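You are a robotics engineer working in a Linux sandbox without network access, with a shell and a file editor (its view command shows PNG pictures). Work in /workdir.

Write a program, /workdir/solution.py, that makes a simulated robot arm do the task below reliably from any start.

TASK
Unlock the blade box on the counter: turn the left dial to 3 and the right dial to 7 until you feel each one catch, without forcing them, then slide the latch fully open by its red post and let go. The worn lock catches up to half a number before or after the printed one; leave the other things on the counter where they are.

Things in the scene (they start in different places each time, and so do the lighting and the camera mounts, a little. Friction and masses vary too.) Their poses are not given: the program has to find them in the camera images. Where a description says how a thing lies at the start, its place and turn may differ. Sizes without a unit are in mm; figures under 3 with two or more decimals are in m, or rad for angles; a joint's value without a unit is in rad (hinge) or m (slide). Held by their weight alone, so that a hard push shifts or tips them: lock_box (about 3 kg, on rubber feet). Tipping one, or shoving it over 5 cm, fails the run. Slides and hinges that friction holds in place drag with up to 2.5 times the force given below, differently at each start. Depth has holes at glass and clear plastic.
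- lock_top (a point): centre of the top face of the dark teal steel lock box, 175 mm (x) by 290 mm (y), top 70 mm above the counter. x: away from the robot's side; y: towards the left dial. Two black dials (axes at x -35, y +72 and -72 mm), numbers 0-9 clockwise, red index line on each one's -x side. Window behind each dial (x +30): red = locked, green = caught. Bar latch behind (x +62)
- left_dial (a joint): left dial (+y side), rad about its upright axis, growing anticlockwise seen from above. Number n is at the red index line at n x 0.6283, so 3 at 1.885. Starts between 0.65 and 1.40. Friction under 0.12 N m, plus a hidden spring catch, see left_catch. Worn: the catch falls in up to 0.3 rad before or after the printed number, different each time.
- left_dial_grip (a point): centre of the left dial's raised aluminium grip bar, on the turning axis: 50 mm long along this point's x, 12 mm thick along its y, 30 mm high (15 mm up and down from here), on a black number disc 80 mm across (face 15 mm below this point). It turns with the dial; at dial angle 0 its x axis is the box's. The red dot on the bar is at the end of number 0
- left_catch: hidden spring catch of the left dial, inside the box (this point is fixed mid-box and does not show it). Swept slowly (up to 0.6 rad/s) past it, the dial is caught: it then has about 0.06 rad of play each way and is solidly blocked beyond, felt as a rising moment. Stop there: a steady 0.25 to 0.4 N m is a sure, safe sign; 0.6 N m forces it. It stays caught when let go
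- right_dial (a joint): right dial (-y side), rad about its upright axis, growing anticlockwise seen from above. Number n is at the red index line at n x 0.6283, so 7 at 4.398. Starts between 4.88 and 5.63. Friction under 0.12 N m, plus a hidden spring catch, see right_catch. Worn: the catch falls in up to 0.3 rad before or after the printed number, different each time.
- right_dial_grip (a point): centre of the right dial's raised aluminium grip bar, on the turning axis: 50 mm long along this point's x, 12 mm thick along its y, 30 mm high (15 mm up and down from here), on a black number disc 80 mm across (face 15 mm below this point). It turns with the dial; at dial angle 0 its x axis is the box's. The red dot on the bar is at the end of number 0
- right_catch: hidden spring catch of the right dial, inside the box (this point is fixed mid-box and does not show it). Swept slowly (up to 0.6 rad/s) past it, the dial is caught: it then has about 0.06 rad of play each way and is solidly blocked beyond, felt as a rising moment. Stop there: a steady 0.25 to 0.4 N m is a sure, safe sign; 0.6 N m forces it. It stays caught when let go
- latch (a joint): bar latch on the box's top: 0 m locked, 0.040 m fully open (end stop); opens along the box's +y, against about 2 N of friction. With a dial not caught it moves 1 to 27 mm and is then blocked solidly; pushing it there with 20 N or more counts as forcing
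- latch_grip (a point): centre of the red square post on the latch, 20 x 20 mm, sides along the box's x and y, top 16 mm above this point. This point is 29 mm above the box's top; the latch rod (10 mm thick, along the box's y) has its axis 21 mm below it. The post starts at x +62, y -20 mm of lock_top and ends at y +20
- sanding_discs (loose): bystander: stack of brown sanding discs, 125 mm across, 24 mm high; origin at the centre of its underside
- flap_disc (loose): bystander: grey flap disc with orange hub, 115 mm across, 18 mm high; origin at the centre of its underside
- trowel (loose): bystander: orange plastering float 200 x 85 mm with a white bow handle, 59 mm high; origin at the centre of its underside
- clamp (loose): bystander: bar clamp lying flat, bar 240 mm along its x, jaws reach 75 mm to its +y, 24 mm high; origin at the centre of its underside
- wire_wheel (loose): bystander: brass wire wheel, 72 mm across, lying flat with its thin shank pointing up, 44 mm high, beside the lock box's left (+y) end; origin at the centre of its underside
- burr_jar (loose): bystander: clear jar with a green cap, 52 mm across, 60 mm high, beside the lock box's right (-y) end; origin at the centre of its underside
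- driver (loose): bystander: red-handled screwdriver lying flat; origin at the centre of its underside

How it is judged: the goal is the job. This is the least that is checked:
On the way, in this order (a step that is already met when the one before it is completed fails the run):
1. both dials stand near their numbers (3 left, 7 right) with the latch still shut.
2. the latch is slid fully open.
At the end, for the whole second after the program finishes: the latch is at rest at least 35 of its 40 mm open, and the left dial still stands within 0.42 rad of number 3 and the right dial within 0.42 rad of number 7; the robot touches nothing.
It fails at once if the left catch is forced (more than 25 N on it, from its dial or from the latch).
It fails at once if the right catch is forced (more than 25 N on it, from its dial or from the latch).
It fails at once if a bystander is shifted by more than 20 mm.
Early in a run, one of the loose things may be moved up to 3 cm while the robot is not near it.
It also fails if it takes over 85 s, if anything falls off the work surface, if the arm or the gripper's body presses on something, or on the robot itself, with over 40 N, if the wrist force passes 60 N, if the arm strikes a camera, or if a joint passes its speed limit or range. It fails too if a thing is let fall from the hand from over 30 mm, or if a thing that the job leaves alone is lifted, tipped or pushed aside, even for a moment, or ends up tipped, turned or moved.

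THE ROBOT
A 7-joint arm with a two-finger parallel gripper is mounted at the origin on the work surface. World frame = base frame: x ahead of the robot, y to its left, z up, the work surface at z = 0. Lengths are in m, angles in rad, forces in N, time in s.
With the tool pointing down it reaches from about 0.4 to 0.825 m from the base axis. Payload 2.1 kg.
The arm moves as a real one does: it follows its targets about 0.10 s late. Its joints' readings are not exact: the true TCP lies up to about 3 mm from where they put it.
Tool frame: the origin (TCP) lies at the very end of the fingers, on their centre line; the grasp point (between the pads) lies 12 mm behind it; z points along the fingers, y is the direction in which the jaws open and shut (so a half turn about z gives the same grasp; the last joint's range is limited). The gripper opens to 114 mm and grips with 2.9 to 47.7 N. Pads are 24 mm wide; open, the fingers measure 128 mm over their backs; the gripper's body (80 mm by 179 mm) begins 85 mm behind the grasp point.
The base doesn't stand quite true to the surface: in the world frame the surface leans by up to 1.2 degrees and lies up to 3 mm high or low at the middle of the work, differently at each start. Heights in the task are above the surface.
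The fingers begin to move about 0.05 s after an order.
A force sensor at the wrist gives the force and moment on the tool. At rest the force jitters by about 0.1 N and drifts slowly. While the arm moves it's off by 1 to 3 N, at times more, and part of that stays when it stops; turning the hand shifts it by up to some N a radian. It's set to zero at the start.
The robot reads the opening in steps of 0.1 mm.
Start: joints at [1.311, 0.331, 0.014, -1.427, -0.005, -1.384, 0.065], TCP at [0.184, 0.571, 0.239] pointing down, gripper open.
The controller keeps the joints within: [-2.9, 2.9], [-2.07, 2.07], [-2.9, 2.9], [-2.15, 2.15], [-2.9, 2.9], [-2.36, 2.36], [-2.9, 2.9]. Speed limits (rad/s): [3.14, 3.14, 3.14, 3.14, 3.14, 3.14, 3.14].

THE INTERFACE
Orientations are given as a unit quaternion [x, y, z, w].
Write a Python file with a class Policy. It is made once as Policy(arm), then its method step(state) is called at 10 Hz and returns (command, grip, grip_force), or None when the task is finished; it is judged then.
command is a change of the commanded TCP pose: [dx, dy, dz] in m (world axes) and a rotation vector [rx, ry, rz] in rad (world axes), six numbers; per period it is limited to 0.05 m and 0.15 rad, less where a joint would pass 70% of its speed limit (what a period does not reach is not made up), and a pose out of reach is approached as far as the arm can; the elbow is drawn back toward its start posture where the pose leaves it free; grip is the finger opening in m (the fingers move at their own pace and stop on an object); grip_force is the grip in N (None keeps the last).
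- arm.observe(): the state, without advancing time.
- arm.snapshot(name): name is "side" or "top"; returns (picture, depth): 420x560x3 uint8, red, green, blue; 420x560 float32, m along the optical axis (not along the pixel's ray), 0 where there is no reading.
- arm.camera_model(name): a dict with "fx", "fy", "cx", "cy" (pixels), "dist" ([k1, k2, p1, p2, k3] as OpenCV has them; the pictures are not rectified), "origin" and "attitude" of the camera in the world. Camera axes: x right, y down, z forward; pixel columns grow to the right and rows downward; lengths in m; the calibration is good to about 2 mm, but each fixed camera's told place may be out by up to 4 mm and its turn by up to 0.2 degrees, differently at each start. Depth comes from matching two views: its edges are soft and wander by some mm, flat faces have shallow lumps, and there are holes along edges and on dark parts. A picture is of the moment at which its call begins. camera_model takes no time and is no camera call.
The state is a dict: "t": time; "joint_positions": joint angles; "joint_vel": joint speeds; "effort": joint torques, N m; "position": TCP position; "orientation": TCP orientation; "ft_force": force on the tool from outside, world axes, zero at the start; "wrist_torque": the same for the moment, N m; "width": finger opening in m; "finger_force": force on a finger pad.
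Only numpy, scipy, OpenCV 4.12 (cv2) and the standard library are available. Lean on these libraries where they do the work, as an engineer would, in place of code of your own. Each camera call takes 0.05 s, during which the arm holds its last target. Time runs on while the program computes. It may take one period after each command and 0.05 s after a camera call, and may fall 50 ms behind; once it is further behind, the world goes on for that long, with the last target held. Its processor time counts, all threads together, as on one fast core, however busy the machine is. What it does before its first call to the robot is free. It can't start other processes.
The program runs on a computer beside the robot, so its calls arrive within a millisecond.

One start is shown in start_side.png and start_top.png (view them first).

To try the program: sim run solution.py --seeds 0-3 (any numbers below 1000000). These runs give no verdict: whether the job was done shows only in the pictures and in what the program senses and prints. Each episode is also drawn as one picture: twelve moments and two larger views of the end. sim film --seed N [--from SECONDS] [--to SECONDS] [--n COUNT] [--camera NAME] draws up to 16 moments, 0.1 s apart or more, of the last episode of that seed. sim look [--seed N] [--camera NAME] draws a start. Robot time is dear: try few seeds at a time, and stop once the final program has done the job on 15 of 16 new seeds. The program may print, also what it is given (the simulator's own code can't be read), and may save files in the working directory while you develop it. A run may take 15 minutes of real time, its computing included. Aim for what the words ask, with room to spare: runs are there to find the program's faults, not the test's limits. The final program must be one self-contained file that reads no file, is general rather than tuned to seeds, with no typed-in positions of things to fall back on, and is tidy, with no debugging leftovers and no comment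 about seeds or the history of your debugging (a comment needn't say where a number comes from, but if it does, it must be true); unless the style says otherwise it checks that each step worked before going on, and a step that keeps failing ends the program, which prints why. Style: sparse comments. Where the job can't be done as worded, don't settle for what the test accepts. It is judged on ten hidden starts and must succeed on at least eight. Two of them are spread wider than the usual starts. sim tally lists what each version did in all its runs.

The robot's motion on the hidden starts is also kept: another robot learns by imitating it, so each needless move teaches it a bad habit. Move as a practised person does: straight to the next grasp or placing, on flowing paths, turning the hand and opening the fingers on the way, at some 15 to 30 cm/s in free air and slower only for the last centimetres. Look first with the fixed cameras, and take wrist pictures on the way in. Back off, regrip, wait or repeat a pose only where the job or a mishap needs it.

View /workdir/start_side.png

View /workdir/start_top.png

```bash
cd /workdir; ls -la; sim --help; sim run --help; sim look --help; sim film --help; python3 -c "import matplotlib; print(matplotlib.__version__)"; nproc
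```

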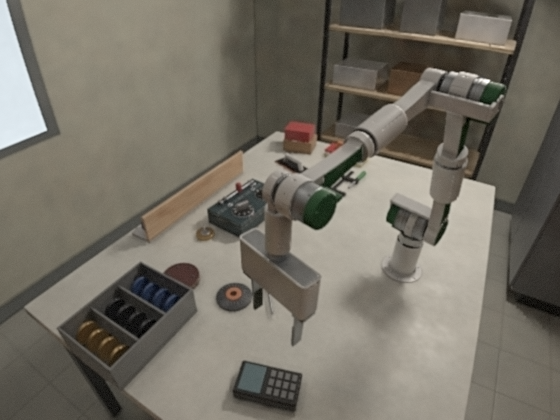

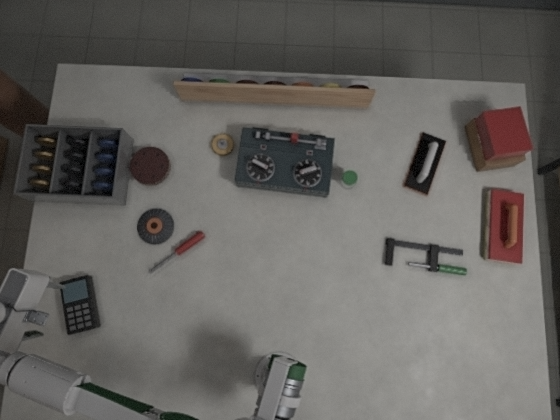

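```text
total 592
drwxr-xr-x  3 agent agent   4096 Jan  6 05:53 .
drwxr-xr-x 23 root  root    4096 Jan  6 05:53 ..
drwxr-xr-x  2 agent agent   4096 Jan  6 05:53 pics
-rw-r--r--  1 agent agent 304579 Jan  1  1970 start_side.png
-rw-r--r--  1 agent agent 284943 Jan  1  1970 start_top.png
usage: sim [-h] {run,look,film,tally} ...

positional arguments:
  {run,look,film,tally}

options:
  -h, --help            show this help message and exit
usage: sim run [-h] [--seeds SEEDS] [--film] program

positional arguments:
  program

options:
  -h, --help     show this help message and exit
  --seeds SEEDS
  --film
usage: sim look [-h] [--seed SEED] [--camera CAMERA]

options:
  -h, --help       show this help message and exit
  --seed SEED
  --camera CAMERA
usage: sim film [-h] [--seed SEED] [--from START] [--to STOP] [--n N]
                [--camera CAMERA]

options:
  -h, --help       show this help message and exit
  --seed SEED
  --from START
  --to STOP
  --n N
  --camera CAMERA
4
Traceback (most recent call last):
  File "<string>", line 1, in <module>
    import matplotlib; print(matplotlib.__version__)
    ^^^^^^^^^^^^^^^^^
ModuleNotFoundError: No module named 'matplotlib'
```

```bash
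cd /workdir; mkdir -p data; cat > cap.py <<'E'
import numpy as np, pickle, glob
class Policy:
    def __init__(s, arm): s.arm=arm
    def step(s, st):
        a=s.arm
        d={'st':st}
        for n in('top','side'):
            d[n]=[a.snapshot(n) for _ in range(3)]; d[n+'_m']=a.camera_model(n)
        k=len(glob.glob('data/c*.pkl'))
        pickle.dump(d,open('data/c%02d.pkl'%k,'wb'))
        print(k,st,d['top_m'],d['side_m'])
        return None
E
sim run cap.py --seeds 0-7; ls data pics
```

```text
seed 0: ran (1.6 s)
  peaks (forces smoothed over 0.04 s; joint_speed as a share of its limit): {'wrist_N': 0.01, 'joint_speed': 0.0}
  printed:
    1 {'t': 0.0, 'joint_positions': array([ 1.31123725e+00,  3.30589708e-01,  1.74403847e-02, -1.42728812e+00,
           -1.15935387e-04, -1.38035690e+00,  6.58585466e-02]), 'joint_vel': array([-0.00054858, -0.00063418, -0.00053773,  0.00051028, -0.00037964,
            0.00027128,  0.00039234]), 'effort': array([ -0.06613535, -24.28789495,  -0.8957131 ,  12.47519679,
            -0.39580231,  -0.02870696,   0.03422196]), 'position': array([0.18046123, 0.57349952, 0.23824663]), 'orientation': array([ 8.07467013e-01,  5.89903748e-01, -4.74414902e-04, -3.21950419e-03]), 'ft_force': array([0., 0., 0.]), 'wrist_torque': array([-0.00415213, -0.00268575, -0.00624547]), 'finger_force': 0.0, 'width': 0.11350500000000001} {'fx': 424.1646801141481, 'fy': 424.1646801141481, 'cx': 280.1413384165401, 'cy': 203.06638886374225, 'dist': array([-0.02047459,  0.        ,  0.        ,  0.        ,  0.        ]), 'origin': array([ 0.24776917, -0.00415939,  1.30791902]), 'attitude': array([-0.69476071,  0.71168064, -0.06965936,  0.0772386 ])} {'fx': 349.91787249367997, 'fy': 349.91787249367997, 'cx': 273.35810023526375, 'cy': 204.92937911559795, 'dist': array([-0.08903276,  0.        ,  0.        ,  0.        ,  0.        ]), 'origin': array([-0.05759779,  0.95814224,  0.87680134]), 'attitude': array([-0.24037149,  0.85626713, -0.44154991,  0.11858252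])}
seed 1: ran (1.6 s)
  peaks (forces smoothed over 0.04 s; joint_speed as a share of its limit): {'wrist_N': 0.5, 'joint_speed': 0.01}
  printed:
    3 {'t': 0.0, 'joint_positions': array([ 1.31287452e+00,  3.30619229e-01,  1.76654830e-02, -1.43151174e+00,
            1.43750382e-04, -1.38028446e+00,  6.65210098e-02]), 'joint_vel': array([-3.53815725e-03, -4.12618128e-05, -3.24909040e-03,  1.57876578e-05,
           -1.94475374e-02, -4.05978377e-03, -1.71201641e-03]), 'effort': array([-3.59704713e-01, -2.38255575e+01, -1.06694542e+00,  1.00992475e+01,
           -3.80173606e-01, -1.18785036e-03,  1.81151000e-02]), 'position': array([0.17888725, 0.57214848, 0.23633854]), 'orientation': array([ 0.8071283 ,  0.59036863, -0.00218503, -0.0020016 ]), 'ft_force': array([0., 0., 0.]), 'wrist_torque': array([ 0.00616309, -0.01410086,  0.00417188]), 'finger_force': 0.0, 'width': 0.11350500000000001} {'fx': 424.1646801141481, 'fy': 424.1646801141481, 'cx': 280.1413384165401, 'cy': 203.06638886374225, 'dist': array([-0.02047459,  0.        ,  0.        ,  0.        ,  0.        ]), 'origin': array([0.25432074, 0.02167656, 1.3320811 ]), 'attitude': array([-0.68960757,  0.71733212, -0.0693547 ,  0.07117558])} {'fx': 349.91787249367997, 'fy': 349.91787249367997, 'cx': 273.35810023526375, 'cy': 204.92937911559795, 'dist': array([-0.08903276,  0.        ,  0.        ,  0.        ,  0.        ]), 'origin': array([-0.04378538,  0.98334555,  0.88551872]), 'attitude': array([-0.2264932 ,  0.86125083, -0.43945576,  0.11758601])}
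seed 2: ran (1.6 s)
  peaks (forces smoothed over 0.04 s; joint_speed as a share of its limit): {'wrist_N': 0.03, 'joint_speed': 0.0}
  printed:
    0 {'t': 0.0, 'joint_positions': array([ 1.31066382e+00,  3.30624618e-01,  1.73641894e-02, -1.43158649e+00,
           -2.60820084e-04, -1.38019440e+00,  6.56144070e-02]), 'joint_vel': array([ 5.01210639e-04, -6.66474138e-05,  6.28462637e-04, -7.99829081e-04,
           -1.96391361e-04, -5.20438730e-04, -2.37124851e-04]), 'effort': array([ 2.84860677e-02, -2.43630448e+01, -8.66956166e-01,  1.00945079e+01,
           -3.46235784e-01, -4.07751110e-02,  1.30096709e-02]), 'position': array([0.18043901, 0.57165158, 0.23632489]), 'orientation': array([ 0.80757507,  0.58975853, -0.00201963, -0.00181819]), 'ft_force': array([0., 0., 0.]), 'wrist_torque': array([ 0.00155215,  0.00809768, -0.0044103 ]), 'finger_force': 0.0, 'width': 0.11350500000000001} {'fx': 424.1646801141481, 'fy': 424.1646801141481, 'cx': 280.1413384165401, 'cy': 203.06638886374225, 'dist': array([-0.02047459,  0.        ,  0.        ,  0.        ,  0.        ]), 'origin': array([0.23727937, 0.01966969, 1.32968288]), 'attitude': array([-0.66825996,  0.73616967, -0.07547473,  0.0760684 ])} {'fx': 349.91787249367997, 'fy': 349.91787249367997, 'cx': 273.35810023526375, 'cy': 204.92937911559795, 'dist': array([-0.08903276,  0.        ,  0.        ,  0.        ,  0.        ]), 'origin': array([-0.06584248,  0.9725324 ,  0.90974692]), 'attitude': array([-0.23618456,  0.85946023, -0.43626341,  0.1233661 ])}
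seed 3: ran (1.6 s)
  peaks (forces smoothed over 0.04 s; joint_speed as a share of its limit): {'wrist_N': 0.37, 'joint_speed': 0.01}
  printed:
    2 {'t': 0.0, 'joint_positions': array([ 1.30950940e+00,  3.30644832e-01,  1.70420485e-02, -1.43156371e+00,
           -2.60502084e-04, -1.38022719e+00,  6.33737809e-02]), 'joint_vel': array([-1.60490525e-02,  2.76373294e-05, -8.30506595e-04, -1.50290460e-03,
           -2.42453856e-05, -1.62738499e-02, -2.09882254e-03]), 'effort': array([ 6.40177121e-01, -2.43517844e+01, -4.84401705e-01,  1.00743595e+01,
           -3.16610541e-01, -2.21461500e-02,  4.28165859e-02]), 'position': array([0.18126511, 0.57136779, 0.23633269]), 'orientation': array([ 0.8073447 ,  0.59007407, -0.00199528, -0.00177178]), 'ft_force': array([0., 0., 0.]), 'wrist_torque': array([-0.0041018 , -0.00570225, -0.00871973]), 'finger_force': 0.0, 'width': 0.11350500000000001} {'fx': 424.1646801141481, 'fy': 424.1646801141481, 'cx': 280.1413384165401, 'cy': 203.06638886374225, 'dist': array([-0.02047459,  0.        ,  0.        ,  0.        ,  0.        ]), 'origin': array([0.22884707, 0.01355741, 1.32490591]), 'attitude': array([ 0.71111332, -0.69564894,  0.06711582, -0.07671937])} {'fx': 349.91787249367997, 'fy': 349.91787249367997, 'cx': 273.35810023526375, 'cy': 204.92937911559795, 'dist': array([-0.08903276,  0.        ,  0.        ,  0.        ,  0.        ]), 'origin': array([-0.09536152,  0.9848351 ,  0.85475939]), 'attitude': array([-0.22867572,  0.85037321, -0.45610466,  0.12861325])}
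seed 4: ran (1.6 s)
  peaks (forces smoothed over 0.04 s; joint_speed as a share of its limit): {'wrist_N': 0.31, 'joint_speed': 0.01}
  printed:
    6 {'t': 0.0, 'joint_positions': array([ 1.31242896e+00,  3.30617554e-01,  1.74503721e-02, -1.42726889e+00,
           -1.76433885e-04, -1.38037308e+00,  6.61794975e-02]), 'joint_vel': array([-0.00651438, -0.00070638,  0.000452  ,  0.00078866,  0.00740009,
            0.00114415,  0.00437954]), 'effort': array([-2.23645106e-01, -2.38286790e+01, -1.00647283e+00,  1.25387594e+01,
           -4.03504756e-01,  2.78634418e-02,  6.57969156e-03]), 'position': array([0.17979306, 0.57371523, 0.23824017]), 'orientation': array([ 8.07204075e-01,  5.90263659e-01, -4.68435561e-04, -3.18985389e-03]), 'ft_force': array([0., 0., 0.]), 'wrist_torque': array([ 0.01619617, -0.01163276,  0.01739283]), 'finger_force': 0.0, 'width': 0.11350500000000001} {'fx': 424.1646801141481, 'fy': 424.1646801141481, 'cx': 280.1413384165401, 'cy': 203.06638886374225, 'dist': array([-0.02047459,  0.        ,  0.        ,  0.        ,  0.        ]), 'origin': array([0.24862776, 0.01211806, 1.33829029]), 'attitude': array([ 0.73231043, -0.67324193,  0.07167193, -0.07300595])} {'fx': 349.91787249367997, 'fy': 349.91787249367997, 'cx': 273.35810023526375, 'cy': 204.92937911559795, 'dist': array([-0.08903276,  0.        ,  0.        ,  0.        ,  0.        ]), 'origin': array([-0.03213258,  0.95908554,  0.8980487 ]), 'attitude': array([-0.22774953,  0.86319258, -0.43787274,  0.10628355])}
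seed 5: ran (1.6 s)
  peaks (forces smoothed over 0.04 s; joint_speed as a share of its limit): {'wrist_N': 0.18, 'joint_speed': 0.0}
  printed:
    4 {'t': 0.0, 'joint_positions': array([ 1.31190185e+00,  3.34691176e-01,  1.74328138e-02, -1.43162538e+00,
           -1.06066780e-04, -1.38027381e+00,  6.61151364e-02]), 'joint_vel': array([ 0.00219851,  0.00367098,  0.00119781, -0.00402773,  0.00275997,
           -0.00244548, -0.00048197]), 'effort': array([ -0.07563331, -19.52668879,  -0.95176328,  10.04160617,
            -0.39252131,  -0.05651629,   0.04182434]), 'position': array([0.17965693, 0.57194362, 0.2338652 ]), 'orientation': array([ 8.07347658e-01,  5.90064175e-01, -3.70248959e-03, -5.65556300e-04]), 'ft_force': array([0., 0., 0.]), 'wrist_torque': array([-0.00136876,  0.00366374,  0.00587302]), 'finger_force': 0.0, 'width': 0.11350500000000001} {'fx': 424.1646801141481, 'fy': 424.1646801141481, 'cx': 280.1413384165401, 'cy': 203.06638886374225, 'dist': array([-0.02047459,  0.        ,  0.        ,  0.        ,  0.        ]), 'origin': array([0.24168806, 0.0100469 , 1.31859858]), 'attitude': array([-0.66699008,  0.73806427, -0.0685372 ,  0.07541892])} {'fx': 349.91787249367997, 'fy': 349.91787249367997, 'cx': 273.35810023526375, 'cy': 204.92937911559795, 'dist': array([-0.08903276,  0.        ,  0.        ,  0.        ,  0.        ]), 'origin': array([-0.0739286 ,  0.96397661,  0.89766531]), 'attitude': array([-0.22139657,  0.86070811, -0.43935445,  0.13089218])}
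seed 6: ran (1.6 s)
  peaks (forces smoothed over 0.04 s; joint_speed as a share of its limit): {'wrist_N': 0.37, 'joint_speed': 0.01}
  printed:
    7 {'t': 0.0, 'joint_positions': array([ 1.31230912e+00,  3.30584772e-01,  1.73869875e-02, -1.42731003e+00,
           -2.20852717e-04, -1.38029159e+00,  6.70626323e-02]), 'joint_vel': array([ 0.00662536, -0.00069203,  0.00028549,  0.00011964,  0.00672961,
            0.00028624,  0.00138155]), 'effort': array([-3.91553087e-01, -2.40190246e+01, -1.13663541e+00,  1.25210129e+01,
           -4.21883857e-01,  1.23051688e-03,  1.77283219e-02]), 'position': array([0.17991134, 0.57368512, 0.23824508]), 'orientation': array([ 8.07515221e-01,  5.89837965e-01, -4.20864295e-04, -3.18828020e-03]), 'ft_force': array([0., 0., 0.]), 'wrist_torque': array([0.0071254 , 0.00259301, 0.00330481]), 'finger_force': 0.0, 'width': 0.11350500000000001} {'fx': 424.1646801141481, 'fy': 424.1646801141481, 'cx': 280.1413384165401, 'cy': 203.06638886374225, 'dist': array([-0.02047459,  0.        ,  0.        ,  0.        ,  0.        ]), 'origin': array([0.28811086, 0.00161394, 1.32578686]), 'attitude': array([ 0.70840062, -0.70013307,  0.06254498, -0.0637994 ])} {'fx': 349.91787249367997, 'fy': 349.91787249367997, 'cx': 273.35810023526375, 'cy': 204.92937911559795, 'dist': array([-0.08903276,  0.        ,  0.        ,  0.        ,  0.        ]), 'origin': array([-0.04434965,  0.96345836,  0.88862936]), 'attitude': array([-0.24015228,  0.85443173, -0.44807984,  0.10722764])}
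seed 7: ran (1.6 s)
  peaks (forces smoothed over 0.04 s; joint_speed as a share of its limit): {'wrist_N': 0.21, 'joint_speed': 0.01}
  printed:
    5 {'t': 0.0, 'joint_positions': array([ 1.30946007e+00,  3.30626030e-01,  1.72111744e-02, -1.42735423e+00,
           -2.32873377e-04, -1.38028093e+00,  6.50976795e-02]), 'joint_vel': array([-0.00456246,  0.00016723, -0.00390536, -0.00014798, -0.00988023,
            0.00124518,  0.00155911]), 'effort': array([  0.29910536, -24.51490114,  -0.79006952,  12.44709542,
            -0.33617803,  -0.06266885,   0.03702892]), 'position': array([0.18163657, 0.57311515, 0.23820641]), 'orientation': array([ 8.07824328e-01,  5.89414817e-01, -4.20142639e-04, -3.13888489e-03]), 'ft_force': array([0., 0., 0.]), 'wrist_torque': array([-0.00869779,  0.00582478,  0.0157797 ]), 'finger_force': 0.0, 'width': 0.11350500000000001} {'fx': 424.1646801141481, 'fy': 424.1646801141481, 'cx': 280.1413384165401, 'cy': 203.06638886374225, 'dist': array([-0.02047459,  0.        ,  0.        ,  0.        ,  0.        ]), 'origin': array([ 0.21730296, -0.00944011,  1.31002305]), 'attitude': array([ 0.73688085, -0.66619506,  0.07387215, -0.08794124])} {'fx': 349.91787249367997, 'fy': 349.91787249367997, 'cx': 273.35810023526375, 'cy': 204.92937911559795, 'dist': array([-0.08903276,  0.        ,  0.        ,  0.        ,  0.        ]), 'origin': array([-0.08416775,  0.94804108,  0.89382987]), 'attitude': array([-0.22422218,  0.86605531, -0.42653922,  0.13317997])}
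8 run
data:
c00.pkl
c01.pkl
c02.pkl
c03.pkl
c04.pkl
c05.pkl
c06.pkl
c07.pkl

pics:
```

```bash
cd /workdir; cat > v.py <<'E'
import pickle,numpy as np,cv2
from scipy.spatial.transform import Rotation as R
def proj(m,P):
    Q=(P-m['origin'])@R.from_quat(m['attitude']).as_matrix()
    x=Q[...,0]/Q[...,2];y=Q[...,1]/Q[...,2];k=1+m['dist'][0]*(x*x+y*y)
    return (m['fx']*x*k+m['cx']).astype('f4'),(m['fy']*y*k+m['cy']).astype('f4')
def cloud(m,d):
    v,u=np.mgrid[:420,:560]
    K=np.array([[m['fx'],0,m['cx']],[0,m['fy'],m['cy']],[0,0,1]])
    n=cv2.undistortPoints(np.stack([u,v],-1).reshape(-1,1,2).astype('f4'),K,m['dist']).reshape(420,560,2)
    return (np.dstack([n,np.ones((420,560))])*d[...,None])@R.from_quat(m['attitude']).as_matrix().T+m['origin']
rows=[];rz=[]
for k in range(8):
    d=pickle.load(open('data/c%02d.pkl'%k,'rb'));m=d['top_m']
    X,Y=np.meshgrid(np.arange(.82,.42,-.001),np.arange(.24,-.24,-.001),indexing='ij')
    u,v=proj(m,np.dstack([X,Y,X*0+.07]))
    rows.append(cv2.remap(d['top'][0][0],u,v,cv2.INTER_CUBIC)[...,::-1])
    z=cloud(m,d['top'][0][1])[...,2]; z[d['top'][0][1]==0]=-1
    z=cv2.remap(z.astype('f4'),u,v,cv2.INTER_NEAREST)
    c=cv2.applyColorMap(np.clip((z+.02)/.15*255,0,255).astype('u1'),cv2.COLORMAP_TURBO);c[z<-.5]=0
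    rz.append(c)
g=lambda r:np.vstack([np.hstack(r[:4]),np.hstack(r[4:])])
cv2.imwrite('a.png',(255*(g(rows)/255.)**.7).astype('u1'));cv2.imwrite('b.png',g(rz))
E
python3 v.py
```

View /workdir/a.png

View /workdir/b.png

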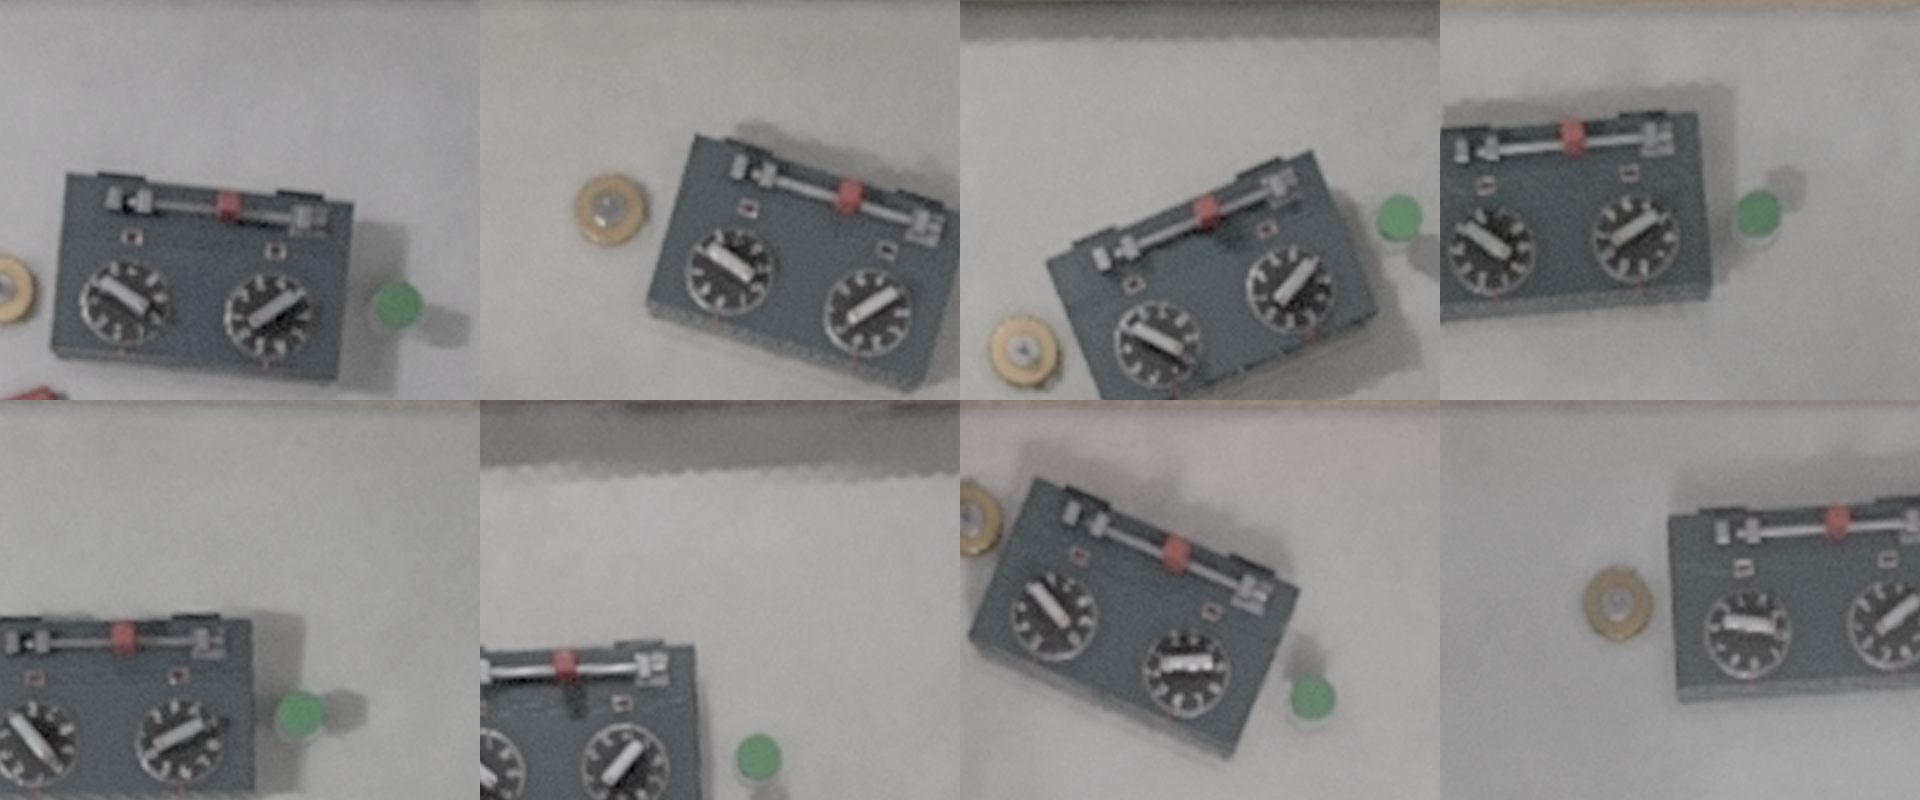

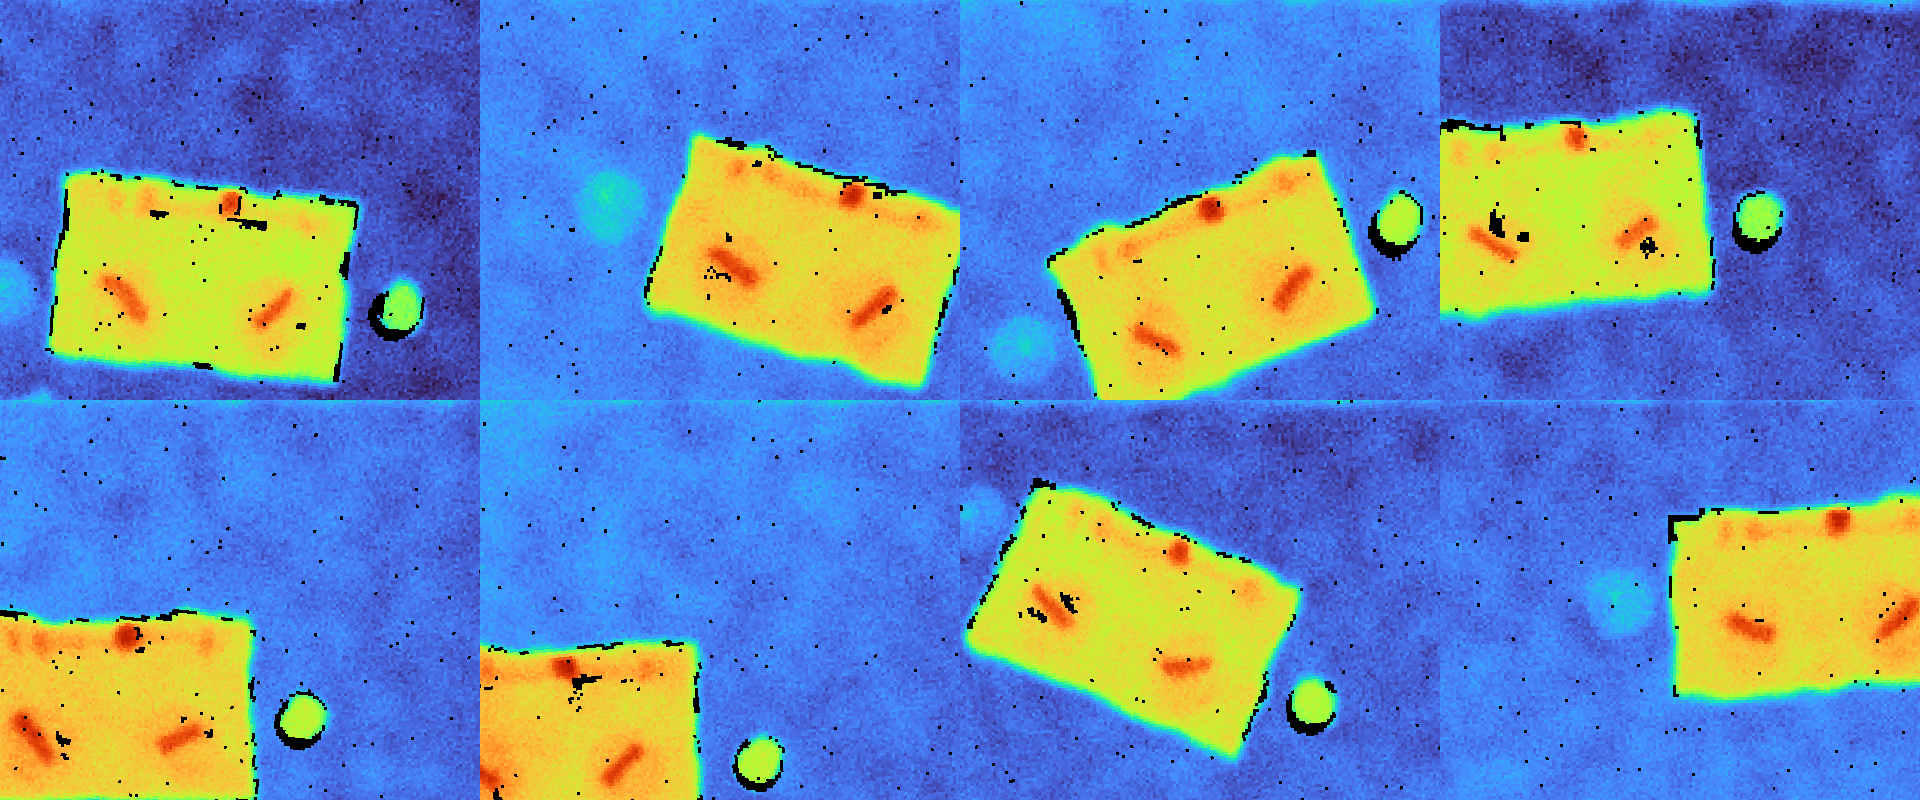

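```bash
cd /workdir; cat > p0.py <<'E'
exec(open('v.py').read().split('rows=[]')[0])
out=[];acc=[];accz=[]
for k in range(8):
    d=pickle.load(open('data/c%02d.pkl'%k,'rb'));m=d['top_m']
    img,dep=d['top'][0]
    print('frame noise',np.std(img.astype(float)-d['top'][1][0]),np.median(abs(dep-d['top'][1][1])))
    P=cloud(m,dep)
    ok=(dep>0)&(P[...,0]>.2)&(P[...,0]<.85)&(abs(P[...,1])<.55)
    Q=P[ok];s=abs(Q[:,2])<.025
    for t in(.012,.006,.004,.004):
        A=np.c_[Q[:,:2]-[.55,0],np.ones(len(Q))];c=np.linalg.lstsq(A[s],Q[s,2],rcond=None)[0];s=abs(A@c-Q[:,2])<t
    h=P[...,2]-(P[...,0]-.55)*c[0]-P[...,1]*c[1]-c[2]
    mk=((h>.05)&(h<.13)&(dep>0)).astype('u1');mk=cv2.morphologyEx(mk,cv2.MORPH_CLOSE,np.ones((3,3)))
    n,l,st,_=cv2.connectedComponentsWithStats(mk)
    for i in range(1,n):
        if st[i,4]<2500:continue
        q=P[(l==i)&(dep>0)&(h>.05)];r=cv2.minAreaRect((q[:,:2]*1000).astype('f4'))
        if abs(min(r[1])-180)<30 and abs(max(r[1])-295)<30:
            hh=h[(l==i)&(dep>0)]
            print(k,np.round(c,4),r,np.percentile(hh,[20,50,80,99]))
            yaw=np.radians(r[2])+(0 if r[1][0]<r[1][1] else np.pi/2);yaw=(yaw+np.pi/2)%np.pi-np.pi/2
            x,y=np.meshgrid(np.arange(.11,-.11,-.0005),np.arange(.165,-.165,-.0005),indexing='ij')
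            X=r[0][0]/1e3+x*np.cos(yaw)-y*np.sin(yaw);Y=r[0][1]/1e3+x*np.sin(yaw)+y*np.cos(yaw)
            u,v=proj(m,np.dstack([X,Y,(X-.55)*c[0]+Y*c[1]+c[2]+.075]))
            out.append(cv2.remap(img,u,v,cv2.INTER_CUBIC)[...,::-1])
            H=cv2.remap(h.astype('f4'),u,v,cv2.INTER_NEAREST)
            rr=np.hypot(x+.035,abs(y)-.072)
            print('  disc',np.median(H[(rr>.028)&(rr<.036)]),'top',np.median(H[(rr>.05)&(x<.03)&(x>-.07)&(abs(y)<.13)]),'bar',np.median(H[rr<.004]))
    m=d['side_m'];dep=d['side'][0][1];P=cloud(m,dep)
    ok=(dep>0)&(P[...,0]>.2)&(P[...,0]<.85)&(abs(P[...,1])<.55)
    Q=P[ok];s=abs(Q[:,2])<.025
    for t in(.012,.006,.004,.004):
        A=np.c_[Q[:,:2]-[.55,0],np.ones(len(Q))];c=np.linalg.lstsq(A[s],Q[s,2],rcond=None)[0];s=abs(A@c-Q[:,2])<t
    print('  side',np.round(c,4))
out.append(out[0]*0)
cv2.imwrite('a.png',(255*(np.vstack([np.hstack(out[i:i+3]) for i in(0,3,6)])/255.)**.7).astype('u1'))
E
python3 p0.py
```

View /workdir/a.png

```text
frame noise 2.5254021946214835 0.003539145
0 [ 0.0042  0.0135 -0.0059] ((548.6943359375, 37.762535095214844), (295.882080078125, 187.69088745117188), 83.61238861083984) [0.06790705 0.07203937 0.07786029 0.10482446]
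  disc 0.07814924 top 0.07031457 bar 0.10509408
  side [ 0.0075  0.0137 -0.0013]
frame noise 2.3774259407478446 0.003353715
1 [-0.0005  0.0119  0.0042] ((562.4278564453125, -88.87521362304688), (293.3366394042969, 185.8927459716797), 73.3568344116211) [0.06732372 0.07150706 0.07751197 0.10356202]
  disc 0.078223236 top 0.0698876 bar 0.09997456
  side [-0.0023  0.0103 -0.0007]
frame noise 2.5213516705468986 0.0034371614
2 [0.0198 0.0034 0.001 ] ((535.903076171875, -12.57501220703125), (189.33718872070312, 295.6710205078125), 22.20295524597168) [0.06705424 0.07128593 0.07781198 0.10522179]
  disc 0.078046985 top 0.0693392 bar 0.10264013
  side [0.0202 0.0002 0.005 ]
frame noise 2.603957127454271 0.0034754276
3 [-0.0188  0.003  -0.0043] ((614.9520263671875, 123.02166748046875), (189.54714965820312, 297.1913146972656), 5.87159538269043) [0.06756271 0.07170645 0.07679734 0.10325021]
  disc 0.077339984 top 0.07000607 bar 0.09994762
  side [-0.0185 -0.0026 -0.0003]
frame noise 2.5382440003514195 0.003415823
4 [-0.0007  0.0178  0.0031] ((513.6631469726562, 132.76939392089844), (187.4246368408203, 287.8338317871094), 1.3931193351745605) [0.06696988 0.0709034  0.07623148 0.10207242]
  disc 0.07606016 top 0.06930664 bar 0.09984778
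  side [ 0.0009  0.0176 -0.0006]
frame noise 2.4653690740271887 0.0034306645
5 [0.0106 0.0154 0.0037] ((485.18133544921875, 169.75247192382812), (183.98953247070312, 293.27337646484375), 1.706602931022644) [0.06697731 0.07130927 0.07768038 0.10323607]
  disc 0.07777522 top 0.06967627 bar 0.10090997
  side [0.0095 0.0151 0.0063]
frame noise 2.4792694432567206 0.0035421848
6 [-0.0136 -0.004  -0.0012] ((611.7124633789062, 65.9169921875), (296.843994140625, 188.34083557128906), 67.36627960205078) [0.0672505  0.0713625  0.07686471 0.10328504]
  disc 0.076407775 top 0.06968143 bar 0.102432616
  side [-0.0117 -0.0034 -0.0017]
frame noise 2.564933547872252 0.0032960176
7 [-0.0139 -0.0001  0.0031] ((627.8418579101562, -137.5970916748047), (187.6884307861328, 294.2413330078125), 4.464483261108398) [0.06747375 0.07139859 0.07655945 0.10335578]
  disc 0.07658622 top 0.07039446 bar 0.10155515
  side [-0.0116  0.0019  0.0069]
```

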